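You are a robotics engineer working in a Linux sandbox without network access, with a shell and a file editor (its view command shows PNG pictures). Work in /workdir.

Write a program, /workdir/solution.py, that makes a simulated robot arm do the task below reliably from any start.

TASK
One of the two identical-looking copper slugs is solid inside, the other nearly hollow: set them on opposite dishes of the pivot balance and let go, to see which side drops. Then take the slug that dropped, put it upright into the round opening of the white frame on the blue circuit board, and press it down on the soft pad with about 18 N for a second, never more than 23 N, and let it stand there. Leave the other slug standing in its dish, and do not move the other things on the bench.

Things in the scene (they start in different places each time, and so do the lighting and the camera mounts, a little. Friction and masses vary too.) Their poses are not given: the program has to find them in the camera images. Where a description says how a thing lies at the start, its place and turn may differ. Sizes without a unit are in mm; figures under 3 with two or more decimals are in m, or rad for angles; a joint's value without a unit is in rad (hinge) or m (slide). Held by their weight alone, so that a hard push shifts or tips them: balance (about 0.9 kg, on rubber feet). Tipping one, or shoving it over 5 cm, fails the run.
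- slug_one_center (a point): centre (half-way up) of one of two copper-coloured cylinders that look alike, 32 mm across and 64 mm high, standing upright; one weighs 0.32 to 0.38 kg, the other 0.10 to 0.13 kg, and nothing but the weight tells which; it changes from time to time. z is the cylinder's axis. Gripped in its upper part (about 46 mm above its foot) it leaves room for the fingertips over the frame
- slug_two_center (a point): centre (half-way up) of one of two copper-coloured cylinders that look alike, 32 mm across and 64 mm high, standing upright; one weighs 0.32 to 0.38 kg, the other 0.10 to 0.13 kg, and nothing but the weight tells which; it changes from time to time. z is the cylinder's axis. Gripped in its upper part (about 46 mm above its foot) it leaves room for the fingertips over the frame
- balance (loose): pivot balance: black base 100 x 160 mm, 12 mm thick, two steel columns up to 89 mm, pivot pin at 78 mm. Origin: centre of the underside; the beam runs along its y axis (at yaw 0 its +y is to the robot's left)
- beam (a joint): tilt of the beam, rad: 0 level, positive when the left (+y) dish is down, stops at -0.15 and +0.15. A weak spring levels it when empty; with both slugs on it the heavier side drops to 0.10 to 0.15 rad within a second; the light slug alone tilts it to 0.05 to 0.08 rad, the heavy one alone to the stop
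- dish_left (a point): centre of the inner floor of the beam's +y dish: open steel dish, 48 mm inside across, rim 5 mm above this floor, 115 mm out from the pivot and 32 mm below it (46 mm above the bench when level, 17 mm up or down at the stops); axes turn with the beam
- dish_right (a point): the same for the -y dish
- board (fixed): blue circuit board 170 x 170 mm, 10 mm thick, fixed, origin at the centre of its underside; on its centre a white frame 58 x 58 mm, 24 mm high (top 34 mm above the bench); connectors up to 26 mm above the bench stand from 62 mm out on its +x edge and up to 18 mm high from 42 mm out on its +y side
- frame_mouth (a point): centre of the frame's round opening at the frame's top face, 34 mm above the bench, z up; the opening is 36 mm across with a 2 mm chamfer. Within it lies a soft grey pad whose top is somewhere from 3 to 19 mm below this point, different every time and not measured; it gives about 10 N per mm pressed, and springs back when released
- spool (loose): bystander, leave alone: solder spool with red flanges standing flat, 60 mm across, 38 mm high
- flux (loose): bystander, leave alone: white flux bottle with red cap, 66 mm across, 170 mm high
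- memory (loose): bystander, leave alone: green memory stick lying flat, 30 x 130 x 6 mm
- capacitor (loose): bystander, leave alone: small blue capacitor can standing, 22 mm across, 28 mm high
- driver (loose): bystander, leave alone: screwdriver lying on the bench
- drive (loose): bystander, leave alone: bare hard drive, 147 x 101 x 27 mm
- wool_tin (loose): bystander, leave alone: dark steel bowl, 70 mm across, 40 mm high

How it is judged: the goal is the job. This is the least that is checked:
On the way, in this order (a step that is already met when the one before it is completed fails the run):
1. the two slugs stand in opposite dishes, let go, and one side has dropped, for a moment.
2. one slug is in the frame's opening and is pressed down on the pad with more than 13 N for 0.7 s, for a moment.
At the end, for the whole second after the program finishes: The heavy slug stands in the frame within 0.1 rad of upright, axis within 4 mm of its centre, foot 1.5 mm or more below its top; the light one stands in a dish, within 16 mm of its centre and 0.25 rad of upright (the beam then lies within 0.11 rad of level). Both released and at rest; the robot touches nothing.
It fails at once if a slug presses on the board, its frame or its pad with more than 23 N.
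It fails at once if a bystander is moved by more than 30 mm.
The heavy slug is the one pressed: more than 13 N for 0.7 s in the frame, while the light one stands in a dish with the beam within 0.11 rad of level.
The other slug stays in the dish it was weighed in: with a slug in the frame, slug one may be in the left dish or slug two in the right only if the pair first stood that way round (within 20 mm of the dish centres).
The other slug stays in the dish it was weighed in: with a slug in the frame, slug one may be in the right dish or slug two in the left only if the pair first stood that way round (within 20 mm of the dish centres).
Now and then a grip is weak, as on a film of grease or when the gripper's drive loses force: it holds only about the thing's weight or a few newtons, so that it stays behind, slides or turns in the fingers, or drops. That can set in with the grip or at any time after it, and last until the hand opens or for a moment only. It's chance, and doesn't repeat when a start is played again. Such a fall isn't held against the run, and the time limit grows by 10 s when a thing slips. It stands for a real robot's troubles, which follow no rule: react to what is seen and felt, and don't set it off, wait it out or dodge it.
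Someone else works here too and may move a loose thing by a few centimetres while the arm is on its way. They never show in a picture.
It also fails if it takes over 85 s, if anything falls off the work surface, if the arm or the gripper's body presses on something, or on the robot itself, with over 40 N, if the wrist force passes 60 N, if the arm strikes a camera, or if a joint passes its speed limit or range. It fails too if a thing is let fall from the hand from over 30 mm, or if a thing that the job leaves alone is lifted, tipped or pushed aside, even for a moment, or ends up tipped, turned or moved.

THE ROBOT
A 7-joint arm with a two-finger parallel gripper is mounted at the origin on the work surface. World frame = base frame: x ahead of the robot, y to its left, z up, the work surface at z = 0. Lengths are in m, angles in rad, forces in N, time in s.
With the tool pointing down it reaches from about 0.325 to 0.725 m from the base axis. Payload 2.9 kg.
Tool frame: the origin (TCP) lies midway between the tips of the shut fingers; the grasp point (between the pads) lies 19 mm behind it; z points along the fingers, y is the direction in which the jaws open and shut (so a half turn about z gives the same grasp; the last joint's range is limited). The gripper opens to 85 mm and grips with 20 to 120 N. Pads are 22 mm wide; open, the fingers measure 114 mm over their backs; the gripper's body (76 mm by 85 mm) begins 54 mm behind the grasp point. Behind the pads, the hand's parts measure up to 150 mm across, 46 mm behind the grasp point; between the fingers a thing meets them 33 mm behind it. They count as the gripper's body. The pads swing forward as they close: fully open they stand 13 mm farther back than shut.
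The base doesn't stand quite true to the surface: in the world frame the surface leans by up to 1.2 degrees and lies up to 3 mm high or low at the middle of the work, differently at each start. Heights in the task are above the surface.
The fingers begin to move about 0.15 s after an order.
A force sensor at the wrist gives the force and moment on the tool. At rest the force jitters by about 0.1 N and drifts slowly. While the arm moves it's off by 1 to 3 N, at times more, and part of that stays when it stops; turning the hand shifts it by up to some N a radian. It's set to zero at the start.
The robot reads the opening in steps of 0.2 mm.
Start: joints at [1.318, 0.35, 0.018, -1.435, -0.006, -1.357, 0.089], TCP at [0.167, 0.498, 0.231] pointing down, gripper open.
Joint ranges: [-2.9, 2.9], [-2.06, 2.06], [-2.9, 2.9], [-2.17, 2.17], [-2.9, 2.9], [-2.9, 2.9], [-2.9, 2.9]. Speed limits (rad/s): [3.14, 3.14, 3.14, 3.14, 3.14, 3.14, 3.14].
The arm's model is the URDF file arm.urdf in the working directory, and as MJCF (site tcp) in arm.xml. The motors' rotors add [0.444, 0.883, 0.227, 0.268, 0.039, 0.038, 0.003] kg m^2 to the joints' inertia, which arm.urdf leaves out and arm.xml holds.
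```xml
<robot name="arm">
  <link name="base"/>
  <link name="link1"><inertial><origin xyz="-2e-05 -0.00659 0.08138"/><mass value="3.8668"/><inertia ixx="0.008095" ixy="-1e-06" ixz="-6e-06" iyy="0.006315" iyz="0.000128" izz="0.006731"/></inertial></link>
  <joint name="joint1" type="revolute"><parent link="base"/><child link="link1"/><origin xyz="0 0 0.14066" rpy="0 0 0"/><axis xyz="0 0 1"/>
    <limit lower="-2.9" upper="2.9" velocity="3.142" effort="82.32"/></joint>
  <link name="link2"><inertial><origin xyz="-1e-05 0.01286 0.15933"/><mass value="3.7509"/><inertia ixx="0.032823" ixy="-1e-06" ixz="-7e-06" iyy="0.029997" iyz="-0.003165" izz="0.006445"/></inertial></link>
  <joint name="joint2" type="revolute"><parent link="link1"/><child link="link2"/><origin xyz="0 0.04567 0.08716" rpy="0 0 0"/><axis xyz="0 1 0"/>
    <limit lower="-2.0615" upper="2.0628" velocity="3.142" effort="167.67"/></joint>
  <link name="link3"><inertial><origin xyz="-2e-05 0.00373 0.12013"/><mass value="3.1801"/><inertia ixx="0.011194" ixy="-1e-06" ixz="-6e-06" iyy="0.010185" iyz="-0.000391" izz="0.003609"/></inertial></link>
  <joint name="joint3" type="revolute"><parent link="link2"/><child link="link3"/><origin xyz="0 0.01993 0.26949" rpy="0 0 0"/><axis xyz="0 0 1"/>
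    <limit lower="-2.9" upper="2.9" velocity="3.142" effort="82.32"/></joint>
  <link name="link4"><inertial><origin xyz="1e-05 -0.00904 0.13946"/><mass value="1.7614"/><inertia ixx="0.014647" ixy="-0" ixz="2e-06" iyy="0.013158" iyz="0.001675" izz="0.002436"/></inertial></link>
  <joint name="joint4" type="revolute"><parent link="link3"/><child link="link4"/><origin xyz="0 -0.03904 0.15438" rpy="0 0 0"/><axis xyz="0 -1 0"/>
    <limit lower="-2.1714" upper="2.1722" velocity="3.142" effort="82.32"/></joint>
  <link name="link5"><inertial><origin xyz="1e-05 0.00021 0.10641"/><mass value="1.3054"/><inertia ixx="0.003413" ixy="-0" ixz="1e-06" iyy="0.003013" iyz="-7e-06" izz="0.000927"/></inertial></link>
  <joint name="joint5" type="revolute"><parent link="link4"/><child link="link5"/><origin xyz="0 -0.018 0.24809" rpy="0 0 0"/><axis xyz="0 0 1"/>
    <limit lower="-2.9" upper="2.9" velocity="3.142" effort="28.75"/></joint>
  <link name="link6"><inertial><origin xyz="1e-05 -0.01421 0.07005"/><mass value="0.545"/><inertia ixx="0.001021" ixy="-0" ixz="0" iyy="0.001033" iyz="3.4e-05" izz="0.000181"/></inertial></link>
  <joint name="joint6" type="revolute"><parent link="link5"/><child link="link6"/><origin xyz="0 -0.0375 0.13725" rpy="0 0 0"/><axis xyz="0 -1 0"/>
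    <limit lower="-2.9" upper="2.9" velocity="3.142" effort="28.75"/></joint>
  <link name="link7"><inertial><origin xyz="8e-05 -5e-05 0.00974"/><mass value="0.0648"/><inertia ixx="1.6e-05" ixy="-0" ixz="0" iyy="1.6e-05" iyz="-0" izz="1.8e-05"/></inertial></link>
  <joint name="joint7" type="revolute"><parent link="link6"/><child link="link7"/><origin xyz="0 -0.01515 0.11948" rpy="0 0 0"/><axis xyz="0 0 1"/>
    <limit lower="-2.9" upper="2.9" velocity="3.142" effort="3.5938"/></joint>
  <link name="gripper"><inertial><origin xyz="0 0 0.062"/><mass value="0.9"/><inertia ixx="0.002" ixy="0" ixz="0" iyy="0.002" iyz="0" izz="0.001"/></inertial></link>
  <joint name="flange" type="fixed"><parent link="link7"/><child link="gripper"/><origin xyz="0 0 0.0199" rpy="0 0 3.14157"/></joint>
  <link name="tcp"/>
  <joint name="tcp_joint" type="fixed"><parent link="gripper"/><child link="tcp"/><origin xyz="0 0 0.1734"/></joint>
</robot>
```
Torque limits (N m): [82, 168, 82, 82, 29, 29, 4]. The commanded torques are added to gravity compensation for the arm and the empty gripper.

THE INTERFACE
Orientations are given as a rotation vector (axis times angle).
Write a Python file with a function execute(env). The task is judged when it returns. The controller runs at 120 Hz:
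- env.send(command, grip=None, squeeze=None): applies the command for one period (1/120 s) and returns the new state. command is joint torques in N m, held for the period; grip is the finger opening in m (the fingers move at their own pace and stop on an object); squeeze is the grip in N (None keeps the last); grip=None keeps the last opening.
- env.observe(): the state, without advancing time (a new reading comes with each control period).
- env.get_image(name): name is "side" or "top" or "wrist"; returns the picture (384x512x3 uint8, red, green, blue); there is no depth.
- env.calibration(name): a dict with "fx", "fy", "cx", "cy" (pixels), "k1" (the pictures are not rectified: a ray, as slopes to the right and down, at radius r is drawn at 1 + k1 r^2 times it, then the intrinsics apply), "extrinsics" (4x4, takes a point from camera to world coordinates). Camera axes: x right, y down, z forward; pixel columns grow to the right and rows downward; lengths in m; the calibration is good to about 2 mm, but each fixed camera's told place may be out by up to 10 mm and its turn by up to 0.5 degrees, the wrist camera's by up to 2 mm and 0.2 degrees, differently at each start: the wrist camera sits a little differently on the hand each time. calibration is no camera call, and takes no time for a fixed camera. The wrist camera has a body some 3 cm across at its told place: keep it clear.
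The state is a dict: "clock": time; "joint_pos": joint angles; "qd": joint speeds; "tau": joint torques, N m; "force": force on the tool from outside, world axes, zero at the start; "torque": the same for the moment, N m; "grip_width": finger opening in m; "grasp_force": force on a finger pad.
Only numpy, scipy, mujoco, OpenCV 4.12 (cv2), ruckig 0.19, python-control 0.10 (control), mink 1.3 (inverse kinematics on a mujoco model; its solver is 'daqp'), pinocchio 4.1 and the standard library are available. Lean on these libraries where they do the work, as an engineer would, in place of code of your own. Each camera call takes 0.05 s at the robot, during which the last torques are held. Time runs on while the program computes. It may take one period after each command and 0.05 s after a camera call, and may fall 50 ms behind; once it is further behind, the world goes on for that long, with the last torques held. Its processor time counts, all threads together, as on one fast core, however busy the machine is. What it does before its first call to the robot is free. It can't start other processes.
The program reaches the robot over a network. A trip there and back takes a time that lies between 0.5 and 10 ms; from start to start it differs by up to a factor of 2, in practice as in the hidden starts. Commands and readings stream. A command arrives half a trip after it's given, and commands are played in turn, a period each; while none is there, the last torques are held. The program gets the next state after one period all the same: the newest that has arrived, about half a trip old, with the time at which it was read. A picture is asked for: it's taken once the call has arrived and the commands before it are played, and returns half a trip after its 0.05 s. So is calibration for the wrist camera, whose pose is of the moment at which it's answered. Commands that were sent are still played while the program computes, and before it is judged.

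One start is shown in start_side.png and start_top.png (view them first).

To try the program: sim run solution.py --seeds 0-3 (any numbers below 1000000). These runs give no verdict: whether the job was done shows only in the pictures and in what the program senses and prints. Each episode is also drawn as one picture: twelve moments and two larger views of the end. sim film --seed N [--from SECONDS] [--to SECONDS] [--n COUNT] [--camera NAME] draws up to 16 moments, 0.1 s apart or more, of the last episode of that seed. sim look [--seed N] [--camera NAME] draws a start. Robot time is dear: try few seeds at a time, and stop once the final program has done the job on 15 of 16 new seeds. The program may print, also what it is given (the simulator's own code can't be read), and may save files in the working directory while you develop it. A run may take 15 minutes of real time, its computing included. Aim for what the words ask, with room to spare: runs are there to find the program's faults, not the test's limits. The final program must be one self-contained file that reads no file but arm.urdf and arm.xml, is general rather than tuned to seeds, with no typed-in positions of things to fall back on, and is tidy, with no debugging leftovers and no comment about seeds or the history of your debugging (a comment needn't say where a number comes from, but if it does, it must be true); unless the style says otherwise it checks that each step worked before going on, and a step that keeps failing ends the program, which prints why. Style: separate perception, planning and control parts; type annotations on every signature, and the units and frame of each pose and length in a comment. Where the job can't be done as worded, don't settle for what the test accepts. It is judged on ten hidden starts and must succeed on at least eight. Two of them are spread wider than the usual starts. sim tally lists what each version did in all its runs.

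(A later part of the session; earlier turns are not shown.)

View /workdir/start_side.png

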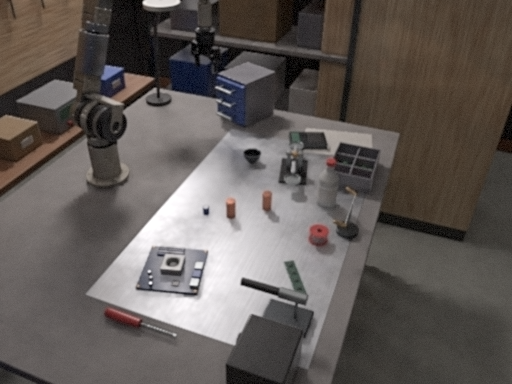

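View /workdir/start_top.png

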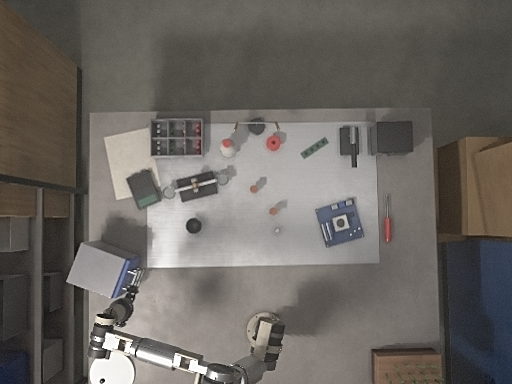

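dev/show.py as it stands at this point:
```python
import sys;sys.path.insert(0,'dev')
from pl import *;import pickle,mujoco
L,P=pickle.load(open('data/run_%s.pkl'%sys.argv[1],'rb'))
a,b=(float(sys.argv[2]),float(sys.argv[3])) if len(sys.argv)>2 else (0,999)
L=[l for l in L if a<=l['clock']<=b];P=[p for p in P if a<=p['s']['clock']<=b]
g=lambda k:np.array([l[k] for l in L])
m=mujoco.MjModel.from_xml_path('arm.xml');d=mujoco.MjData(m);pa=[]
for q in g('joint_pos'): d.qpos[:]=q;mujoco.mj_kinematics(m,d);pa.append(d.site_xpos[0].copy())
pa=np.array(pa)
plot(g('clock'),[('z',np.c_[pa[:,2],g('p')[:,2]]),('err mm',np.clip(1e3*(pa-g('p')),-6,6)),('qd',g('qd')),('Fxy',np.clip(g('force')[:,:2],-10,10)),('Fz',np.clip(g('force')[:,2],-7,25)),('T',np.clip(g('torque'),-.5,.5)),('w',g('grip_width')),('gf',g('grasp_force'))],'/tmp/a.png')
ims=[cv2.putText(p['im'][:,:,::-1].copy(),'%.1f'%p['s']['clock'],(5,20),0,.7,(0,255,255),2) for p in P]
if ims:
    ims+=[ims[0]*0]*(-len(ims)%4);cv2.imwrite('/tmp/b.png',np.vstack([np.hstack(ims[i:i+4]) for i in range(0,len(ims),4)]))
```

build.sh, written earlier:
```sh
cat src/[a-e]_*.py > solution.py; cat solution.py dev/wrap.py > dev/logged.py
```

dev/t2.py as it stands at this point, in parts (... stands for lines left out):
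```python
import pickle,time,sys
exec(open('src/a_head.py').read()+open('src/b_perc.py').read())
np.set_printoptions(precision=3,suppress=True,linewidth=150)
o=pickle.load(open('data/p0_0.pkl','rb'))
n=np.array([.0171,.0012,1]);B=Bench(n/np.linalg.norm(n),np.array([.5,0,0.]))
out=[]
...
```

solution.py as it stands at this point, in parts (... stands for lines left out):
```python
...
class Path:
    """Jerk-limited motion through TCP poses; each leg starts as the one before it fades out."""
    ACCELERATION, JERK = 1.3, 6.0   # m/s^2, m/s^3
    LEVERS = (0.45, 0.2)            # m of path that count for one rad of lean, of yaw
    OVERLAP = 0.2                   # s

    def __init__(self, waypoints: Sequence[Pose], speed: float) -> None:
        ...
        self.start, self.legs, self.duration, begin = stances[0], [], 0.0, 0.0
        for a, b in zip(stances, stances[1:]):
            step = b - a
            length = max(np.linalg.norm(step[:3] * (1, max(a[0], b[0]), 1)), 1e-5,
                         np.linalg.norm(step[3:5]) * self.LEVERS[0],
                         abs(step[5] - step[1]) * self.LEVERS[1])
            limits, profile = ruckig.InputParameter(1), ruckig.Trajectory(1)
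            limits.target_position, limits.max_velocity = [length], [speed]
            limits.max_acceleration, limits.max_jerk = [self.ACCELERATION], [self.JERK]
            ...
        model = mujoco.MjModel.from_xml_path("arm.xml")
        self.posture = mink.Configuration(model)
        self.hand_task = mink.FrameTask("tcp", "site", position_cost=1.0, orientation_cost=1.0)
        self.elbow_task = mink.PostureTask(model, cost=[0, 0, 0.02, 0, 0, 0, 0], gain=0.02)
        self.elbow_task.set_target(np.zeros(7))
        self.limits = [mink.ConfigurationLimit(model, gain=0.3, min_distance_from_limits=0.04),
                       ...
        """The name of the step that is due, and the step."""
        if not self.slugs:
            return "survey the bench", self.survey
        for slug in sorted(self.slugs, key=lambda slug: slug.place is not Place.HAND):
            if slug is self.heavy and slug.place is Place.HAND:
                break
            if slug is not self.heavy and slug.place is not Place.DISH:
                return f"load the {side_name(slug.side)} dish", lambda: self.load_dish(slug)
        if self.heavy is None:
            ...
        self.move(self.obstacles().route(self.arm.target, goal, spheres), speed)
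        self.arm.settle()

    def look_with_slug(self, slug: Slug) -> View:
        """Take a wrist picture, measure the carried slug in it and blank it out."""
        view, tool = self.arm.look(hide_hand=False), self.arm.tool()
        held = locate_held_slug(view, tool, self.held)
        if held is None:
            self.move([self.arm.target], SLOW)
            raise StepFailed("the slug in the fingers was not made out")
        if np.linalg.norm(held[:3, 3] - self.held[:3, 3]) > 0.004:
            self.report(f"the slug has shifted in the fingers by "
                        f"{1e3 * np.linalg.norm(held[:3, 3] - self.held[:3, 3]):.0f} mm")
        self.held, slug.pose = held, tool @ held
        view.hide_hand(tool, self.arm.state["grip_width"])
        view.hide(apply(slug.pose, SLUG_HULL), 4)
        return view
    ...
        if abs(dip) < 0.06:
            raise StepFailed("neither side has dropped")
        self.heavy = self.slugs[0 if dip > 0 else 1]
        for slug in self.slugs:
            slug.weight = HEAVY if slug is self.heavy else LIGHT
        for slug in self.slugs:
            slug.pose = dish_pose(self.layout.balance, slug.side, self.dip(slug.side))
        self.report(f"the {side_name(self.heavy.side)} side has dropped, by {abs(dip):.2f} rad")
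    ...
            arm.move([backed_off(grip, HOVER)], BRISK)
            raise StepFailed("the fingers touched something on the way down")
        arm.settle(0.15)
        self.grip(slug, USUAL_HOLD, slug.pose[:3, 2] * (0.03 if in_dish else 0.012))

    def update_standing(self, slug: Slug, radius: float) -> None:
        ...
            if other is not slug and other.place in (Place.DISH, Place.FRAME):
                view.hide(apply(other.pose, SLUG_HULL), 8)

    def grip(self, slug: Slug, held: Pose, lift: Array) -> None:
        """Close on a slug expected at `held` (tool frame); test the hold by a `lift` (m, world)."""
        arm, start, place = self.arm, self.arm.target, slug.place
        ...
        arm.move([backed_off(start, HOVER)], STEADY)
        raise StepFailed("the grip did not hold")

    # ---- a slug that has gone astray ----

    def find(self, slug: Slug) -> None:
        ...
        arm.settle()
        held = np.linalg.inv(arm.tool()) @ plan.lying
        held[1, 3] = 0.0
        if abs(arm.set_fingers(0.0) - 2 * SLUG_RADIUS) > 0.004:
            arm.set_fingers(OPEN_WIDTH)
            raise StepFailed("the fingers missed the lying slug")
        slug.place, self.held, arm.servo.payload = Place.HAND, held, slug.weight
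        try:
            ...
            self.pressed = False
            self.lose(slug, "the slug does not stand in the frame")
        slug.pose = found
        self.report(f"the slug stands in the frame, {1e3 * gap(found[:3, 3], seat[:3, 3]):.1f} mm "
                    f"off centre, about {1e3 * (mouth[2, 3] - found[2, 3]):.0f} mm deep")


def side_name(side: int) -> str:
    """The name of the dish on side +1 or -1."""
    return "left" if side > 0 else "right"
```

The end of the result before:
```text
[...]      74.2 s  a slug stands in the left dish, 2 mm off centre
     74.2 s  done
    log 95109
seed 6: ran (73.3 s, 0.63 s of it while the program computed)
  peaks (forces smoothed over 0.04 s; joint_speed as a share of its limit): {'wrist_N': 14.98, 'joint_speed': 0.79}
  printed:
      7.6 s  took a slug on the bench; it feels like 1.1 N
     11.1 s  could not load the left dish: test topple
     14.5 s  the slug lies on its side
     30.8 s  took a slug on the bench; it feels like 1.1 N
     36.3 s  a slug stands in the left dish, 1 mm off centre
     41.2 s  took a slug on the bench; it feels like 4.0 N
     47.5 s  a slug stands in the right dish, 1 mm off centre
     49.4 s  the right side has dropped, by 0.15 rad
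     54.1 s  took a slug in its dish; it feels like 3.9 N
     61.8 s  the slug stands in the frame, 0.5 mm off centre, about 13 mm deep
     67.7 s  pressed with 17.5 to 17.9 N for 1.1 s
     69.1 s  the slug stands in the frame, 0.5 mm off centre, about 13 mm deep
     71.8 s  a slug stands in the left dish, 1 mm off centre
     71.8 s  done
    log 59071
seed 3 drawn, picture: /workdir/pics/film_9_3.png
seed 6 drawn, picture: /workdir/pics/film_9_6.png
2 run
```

```bash
cd /workdir; python dev/show.py 59071 8 33; sim film --seed 6 --from 14 --to 29 --n 16
```

View /tmp/a.png

View /tmp/b.png

```text
picture: /workdir/pics/part_0_6.png
```

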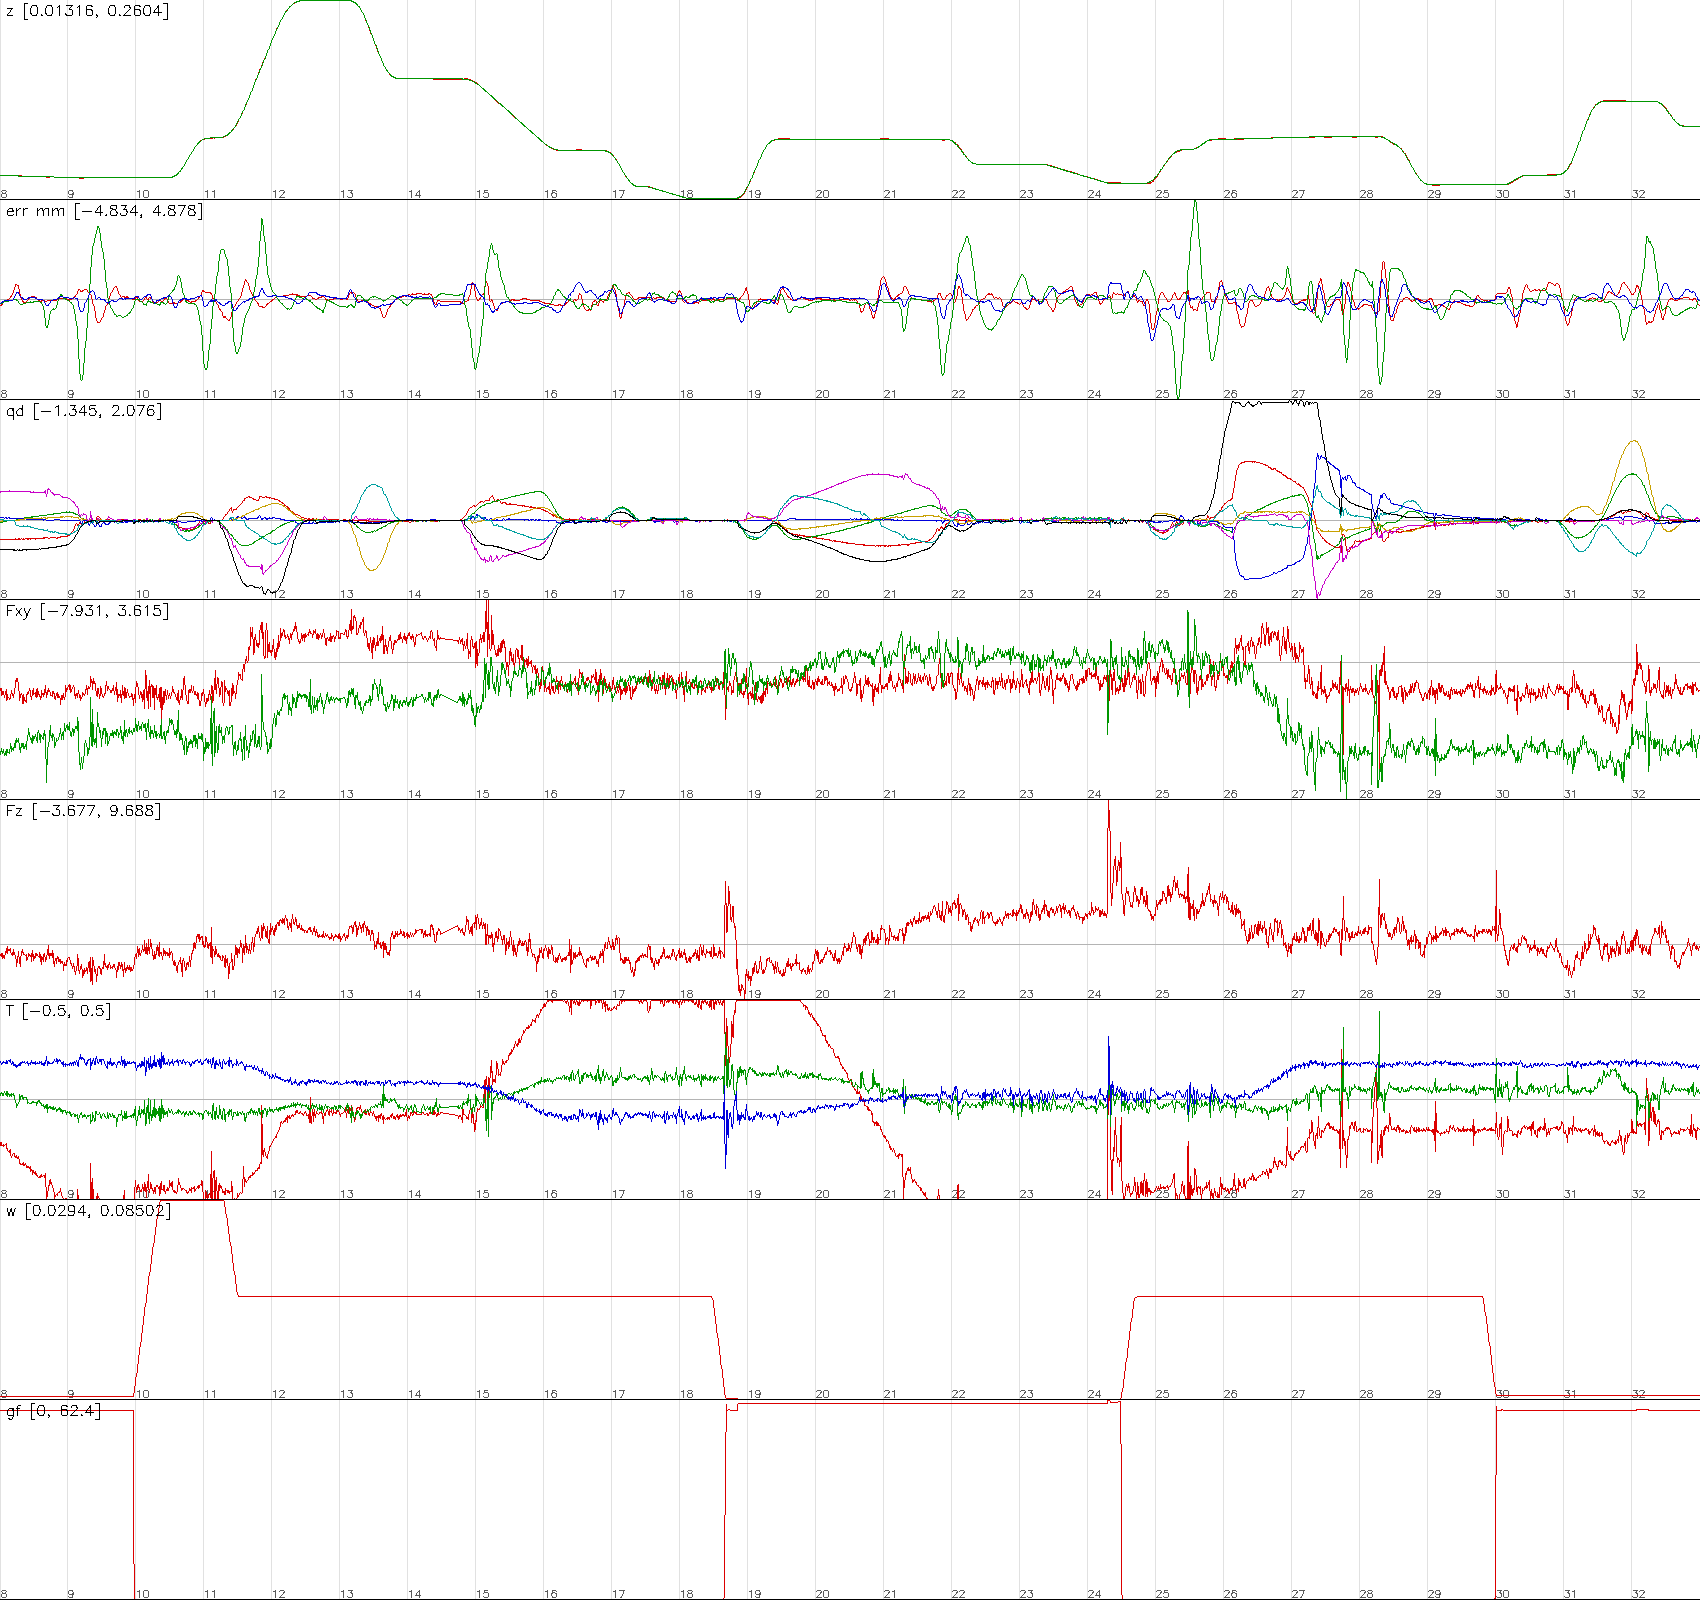

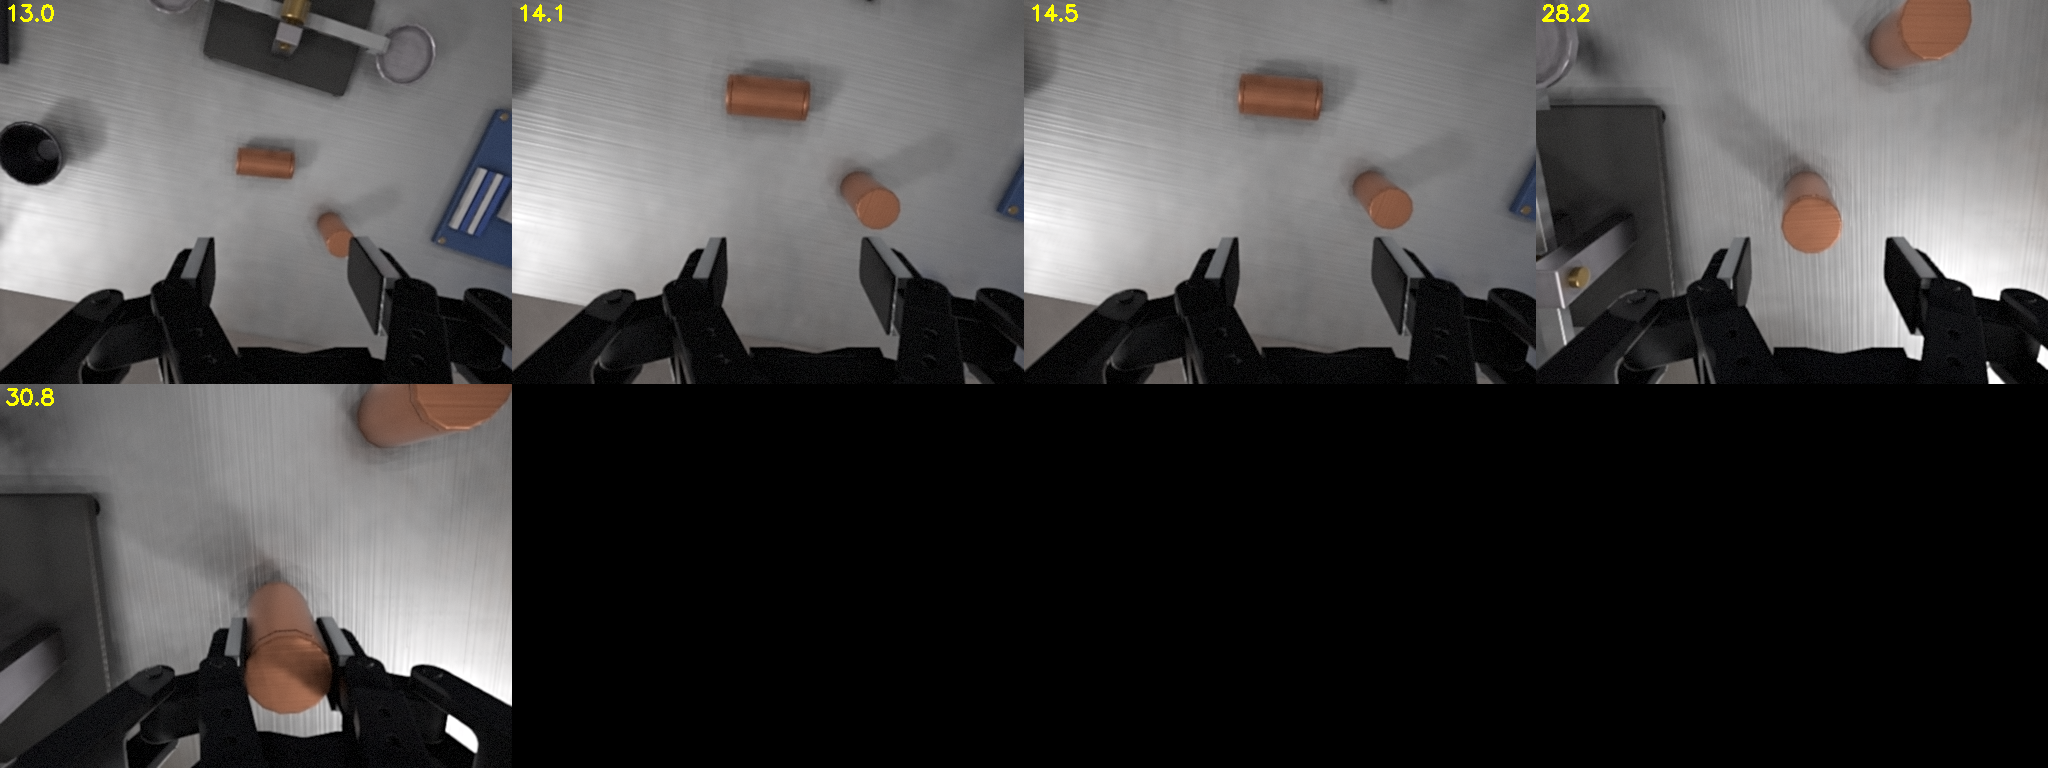

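```bash
cd /workdir; python - <<'E'
s=open('src/c_plan.py').read()
s=s.replace('''            length = max(np.linalg.norm(step[:3] * (1, max(a[0], b[0]), 1)), 1e-5,
                         np.linalg.norm(step[3:5]) * self.LEVERS[0],
                         abs(step[5] - step[1]) * self.LEVERS[1])
''','''            lean, turn = np.linalg.norm(step[3:5]), abs(step[5] - step[1])
            length = max(np.linalg.norm(step[:3] * (1, max(a[0], b[0]), 1)), 1e-5,
                         lean * self.LEAN_LEVER, (turn + 1.3 * lean) * self.TURN_LEVER)
''').replace('''    LEVERS = (0.45, 0.2)            # m of path that count for one rad of lean, of yaw
''','''    LEAN_LEVER = 0.45               # m of path that count for one rad of lean
    TURN_LEVER = 0.21               # m of path that count for one rad of the last joint
''').replace("gain=0.02)","gain=0.008)")
open('src/c_plan.py','w').write(s)
s=open('src/e_task.py').read()
s=s.replace('''        for slug in sorted(self.slugs, key=lambda slug: slug.place is not Place.HAND):
            if slug is self.heavy and slug.place is Place.HAND:
                break
''','''        for slug in self.slugs:
''')
a=s.index('        held = locate_held_slug(view, tool, self.held)');b=s.index('        view.hide_hand(tool')
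s=s[:a]+'''        held = locate_held_slug(view, tool, self.held)
        if held is None:    # go on with the last measurement; the moves that follow feel their way
            self.report("the slug in the fingers was not made out")
        else:
            if slip_between(self.held, held) > 0.004:
                self.report(f"the slug has slipped by {1e3 * slip_between(self.held, held):.0f} mm")
            self.held = held
        slug.pose = tool @ self.held
'''+s[b:]
s=s.replace('''    def look_with_slug(self, slug: Slug) -> View:
        """Take a wrist picture, measure the carried slug in it and blank it out."""
''','''    def look_with_slug(self, slug: Slug) -> View:
        """Take a wrist picture, measure the carried slug in it and blank it out."""
        if self.fingers_empty():
            self.lose(slug, "the slug fell from the fingers")
''')
a=s.index('    def grip(self');b=s.index('    # ---- a slug that has gone astray')
s=s[:a]+'''    def grip(self, slug: Slug, lift: float) -> None:
        """Close on a standing slug, and see that it follows a `lift` (m) without slipping."""
        arm, start = self.arm, self.arm.target
        empty = arm.force(18)[2]
        before = self.seen_in_hand(USUAL_HOLD) if self.close_fingers() else None
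        if before is not None:
            arm.move([backed_off(start, lift)], SLOW)
            arm.settle(0.25)
            weight, after = empty - arm.force(24)[2], self.seen_in_hand(before)
            if after is not None and slip_between(before, after) < 0.003 and self.grip_is_firm():
                self.report(f"took a slug {slug.place.value}; it feels like {weight:.1f} N")
                if self.heavy is None:
                    slug.weight = HEAVY if weight > (LIGHT + HEAVY) / 2 else LIGHT
                slug.place, self.held, arm.servo.payload = Place.HAND, after, slug.weight
                return
            if not self.fingers_empty():
                arm.move([start], SLOW / 2, lambda: arm.force()[2] - empty > 1.5)
        arm.set_fingers(OPEN_WIDTH)
        arm.move([backed_off(start, HOVER)], STEADY)
        raise StepFailed("the grip did not hold")

    def close_fingers(self) -> bool:
        """Close the fingers; whether they stopped firmly on something as thick as a slug."""
        return abs(self.arm.set_fingers(0.0) - 2 * SLUG_RADIUS) < 0.004 and self.grip_is_firm()

    def grip_is_firm(self) -> bool:
        """Whether the pads press with a fair share of the ordered squeeze."""
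        return not self.fingers_empty() and self.arm.state["grasp_force"] > 0.4 * self.arm.squeeze

    def seen_in_hand(self, held: Pose) -> Pose | None:
        """The gripped slug's pose in the tool frame, where it is expected at `held`."""
        return locate_held_slug(self.arm.look(hide_hand=False), self.arm.tool(), held)

'''+s[b:]
s=s.replace("self.grip(slug, USUAL_HOLD, slug.pose[:3, 2] * (0.03 if in_dish else 0.012))","self.grip(slug, 0.03 if in_dish else 0.012)     # a dish follows its slug up")
s=s.replace('''        if abs(arm.set_fingers(0.0) - 2 * SLUG_RADIUS) > 0.004:
            arm.set_fingers(OPEN_WIDTH)
            raise StepFailed("the fingers missed the lying slug")''','''        if not self.close_fingers():
            arm.set_fingers(OPEN_WIDTH)
            arm.move([raised(grip, HOVER)], STEADY)
            raise StepFailed("the fingers got no hold on the lying slug")''')
s=s.replace('''        self.report(f"the slug stands in the frame, {1e3 * gap(found[:3, 3], seat[:3, 3]):.1f} mm "
                    f"off centre, about {1e3 * (mouth[2, 3] - found[2, 3]):.0f} mm deep")
''','''        self.report("the slug stands in the frame, "
                    f"{1e3 * gap(found[:3, 3], seat[:3, 3]):.1f} mm off centre")
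''')
s=s.replace('''def side_name(''','''def slip_between(before: Pose, after: Pose) -> float:
    """How far (m) a slug's foot has moved between two of its poses in the tool frame."""
    return float(np.linalg.norm(after[:3, 3] - before[:3, 3]))


def side_name(''')
open('src/e_task.py','w').write(s)
E
sh build.sh; mkdir -p data/tops; for s in $(seq 200 239); do f=$(sim look --seed $s --camera top | sed 's/picture: //'); mv $f data/tops/$s.png; done
cat > dev/t2.py <<'E'
import pickle,time,sys,glob
exec(open('solution.py').read())
np.set_printoptions(precision=3,suppress=True,linewidth=150)
o=pickle.load(open('data/p0_0.pkl','rb'))
B=Bench(UP,np.array([.5,0,0.]))
out=[]
for f in sorted(glob.glob('data/tops/*.png')):
    im=cv2.imread(f);v=View(im[:,:,::-1],o['top'][0])
    try: l=find_layout(v,B)
    except StepFailed as e: print(f,e);out.append(im[100:290,110:410]);continue
    ob=Obstacles(B,l,[],0);ys=[]
    for sd in (1,-1):
        d=dish_pose(l.balance,sd,sd*0+.13);w=heading(l.balance)-sd*np.pi/2;y=ob.best_yaw(d,w,.02);ys+=[round(y-w,2),round(ob.clearance(tool_for(d,y),hand_spheres(OPEN_WIDTH,None)),3)]
    print(f[-7:-4],l.balance[:2,3],round(heading(l.balance),1),l.frame[:2],np.hypot(*np.array(l.slugs)[:,:2].T),len(l.bottles),len(find_copper(v,B,.05)),[round(float(v.saturation[tuple(v.project(s).round().astype(int)[::-1])]),2) for s in l.slugs],np.array(ys))
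    for pts,c,r in(([l.frame],(0,255,0),4),(l.slugs,(255,0,0),6),(l.bottles,(255,0,255),8),(apply(l.balance,box_corners((-.05,-.08,0),(.05,.08,.012))),(0,0,255),1)):
        for p in pts: cv2.circle(im,tuple((v.project(np.array(p))+.5).astype(int)),r,c)
    out.append(im[100:290,110:410])
cv2.imwrite('/tmp/a.png',cv2.resize(np.vstack([np.hstack(out[i:i+5]) for i in range(0,40,5)]),None,fx=1.25,fy=1.25))
E
python dev/t2.py
```

View /tmp/a.png

```text
200 [0.57  0.208] -0.2 [ 0.566 -0.108] [0.468 0.483] 1 2 [0.47, 0.46] [0.    0.015 0.    0.015]
201 [0.662 0.104] 0.0 [ 0.526 -0.26 ] [0.55  0.591] 1 2 [0.52, 0.53] [0.    0.015 0.    0.015]
202 [0.61  0.268] 0.1 [ 0.466 -0.276] [0.48  0.429] 1 2 [0.48, 0.5] [0.    0.015 0.    0.015]
203 [0.566 0.272] -0.1 [ 0.61  -0.112] [0.514 0.479] 1 2 [0.53, 0.51] [0.    0.015 0.    0.015]
204 [0.494 0.332] -0.2 [ 0.558 -0.24 ] [0.549 0.472] 1 2 [0.49, 0.48] [0.    0.015 0.    0.015]
205 [0.602 0.16 ] -0.2 [ 0.482 -0.28 ] [0.527 0.507] 1 2 [0.57, 0.57] [0.    0.015 0.    0.015]
206 [0.57  0.272] -0.1 [ 0.534 -0.312] [0.458 0.524] 1 2 [0.39, 0.39] [0.    0.015 0.    0.015]
207 [0.682 0.172] 0.0 [ 0.658 -0.12 ] [0.501 0.574] 1 2 [0.49, 0.51] [0.    0.015 0.    0.015]
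208 [0.702 0.112] 0.0 [ 0.534 -0.172] [0.614 0.518] 1 2 [0.45, 0.46] [0.    0.015 0.    0.015]
209 [0.59  0.208] -0.2 [ 0.61  -0.244] [0.512 0.478] 1 2 [0.43, 0.42] [0.    0.015 0.    0.015]
210 [0.682 0.116] 0.0 [ 0.442 -0.268] [0.54  0.551] 2 2 [0.51, 0.49] [ 0.     0.015  0.7   -0.002]
211 [0.694 0.148] 0.0 [ 0.614 -0.224] [0.587 0.591] 1 2 [0.51, 0.51] [0.    0.015 0.    0.015]
212 [0.65  0.108] 0.1 [ 0.438 -0.356] [0.433 0.506] 1 2 [0.39, 0.4] [0.    0.015 0.    0.015]
213 [0.662 0.168] -0.1 [ 0.626 -0.1  ] [0.576 0.456] 1 2 [0.43, 0.41] [0.    0.015 0.    0.015]
214 [0.69  0.076] 0.2 [ 0.454 -0.212] [0.449 0.433] 1 2 [0.42, 0.43] [0.    0.015 0.    0.015]
215 [0.598 0.128] 0.1 [ 0.502 -0.212] [0.456 0.482] 1 2 [0.52, 0.51] [0.    0.015 0.    0.015]
216 [0.626 0.244] 0.0 [ 0.498 -0.1  ] [0.557 0.49 ] 1 2 [0.53, 0.52] [0.    0.015 0.    0.015]
217 [0.53  0.308] 0.1 [ 0.514 -0.296] [0.527 0.449] 1 2 [0.51, 0.5] [0.    0.015 0.    0.015]
218 [0.626 0.224] 0.1 [ 0.65  -0.132] [0.559 0.475] 1 2 [0.47, 0.51] [0.    0.015 0.    0.015]
219 [0.63 0.18] 0.2 [ 0.458 -0.3  ] [0.512 0.442] 1 2 [0.38, 0.32] [0.    0.015 0.    0.015]
220 [0.702 0.092] 0.2 [ 0.474 -0.224] [0.596 0.518] 1 2 [0.44, 0.43] [0.    0.014 0.    0.015]
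221 [0.61  0.256] 0.1 [ 0.518 -0.248] [0.574 0.428] 1 2 [0.42, 0.44] [0.    0.015 0.    0.012]
222 [0.658 0.14 ] 0.2 [ 0.522 -0.18 ] [0.548 0.455] 1 2 [0.4, 0.41] [0.    0.015 0.    0.015]
223 [0.67  0.076] -0.1 [ 0.534 -0.196] [0.56  0.462] 1 2 [0.47, 0.48] [0.    0.015 0.    0.015]
224 [0.618 0.252] -0.2 [ 0.49  -0.184] [0.613 0.494] 1 2 [0.38, 0.38] [0.    0.015 0.    0.015]
225 [0.538 0.156] -0.2 [ 0.582 -0.236] [0.453 0.521] 1 2 [0.5, 0.48] [0.    0.015 0.    0.015]
226 [0.634 0.196] 0.2 [ 0.614 -0.28 ] [0.526 0.575] 1 2 [0.42, 0.42] [0.    0.015 0.    0.015]
227 [0.606 0.108] -0.1 [ 0.638 -0.164] [0.479 0.502] 1 2 [0.39, 0.38] [0.    0.015 0.    0.015]
228 [0.534 0.228] -0.1 [ 0.598 -0.292] [0.46  0.581] 1 2 [0.42, 0.44] [0.    0.015 0.    0.015]
229 [0.634 0.164] -0.1 [ 0.558 -0.232] [0.586 0.414] 1 2 [0.47, 0.48] [0.    0.015 0.    0.015]
230 [0.686 0.1  ] 0.2 [ 0.526 -0.224] [0.465 0.625] 1 2 [0.5, 0.48] [0.    0.015 0.    0.015]
231 [0.502 0.244] -0.1 [ 0.526 -0.34 ] [0.514 0.622] 1 2 [0.42, 0.42] [0.    0.015 0.    0.015]
232 [0.538 0.068] -0.1 [ 0.614 -0.276] [0.461 0.548] 1 2 [0.5, 0.48] [0.    0.015 0.    0.015]
233 [0.538 0.284] -0.1 [ 0.566 -0.168] [0.439 0.575] 1 2 [0.49, 0.46] [0.    0.015 0.    0.015]
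234 [0.69  0.052] -0.2 [ 0.662 -0.196] [0.54  0.634] 2 2 [0.49, 0.47] [-0.17   0.015  0.     0.015]
235 [0.63  0.096] -0.2 [ 0.618 -0.176] [0.483 0.428] 1 2 [0.44, 0.46] [0.    0.015 0.    0.015]
236 [0.63 0.24] 0.1 [ 0.458 -0.188] [0.559 0.513] 1 2 [0.52, 0.5] [0.    0.015 0.    0.015]
237 [0.646 0.168] 0.1 [ 0.57  -0.272] [0.541 0.535] 1 2 [0.51, 0.52] [0.    0.015 0.    0.015]
238 [0.706 0.084] 0.0 [ 0.546 -0.172] [0.615 0.557] 1 2 [0.49, 0.47] [0.    0.015 0.    0.015]
239 [0.646 0.032] -0.1 [ 0.59  -0.224] [0.466 0.515] 1 2 [0.49, 0.49] [0.    0.012 0.    0.015]
```

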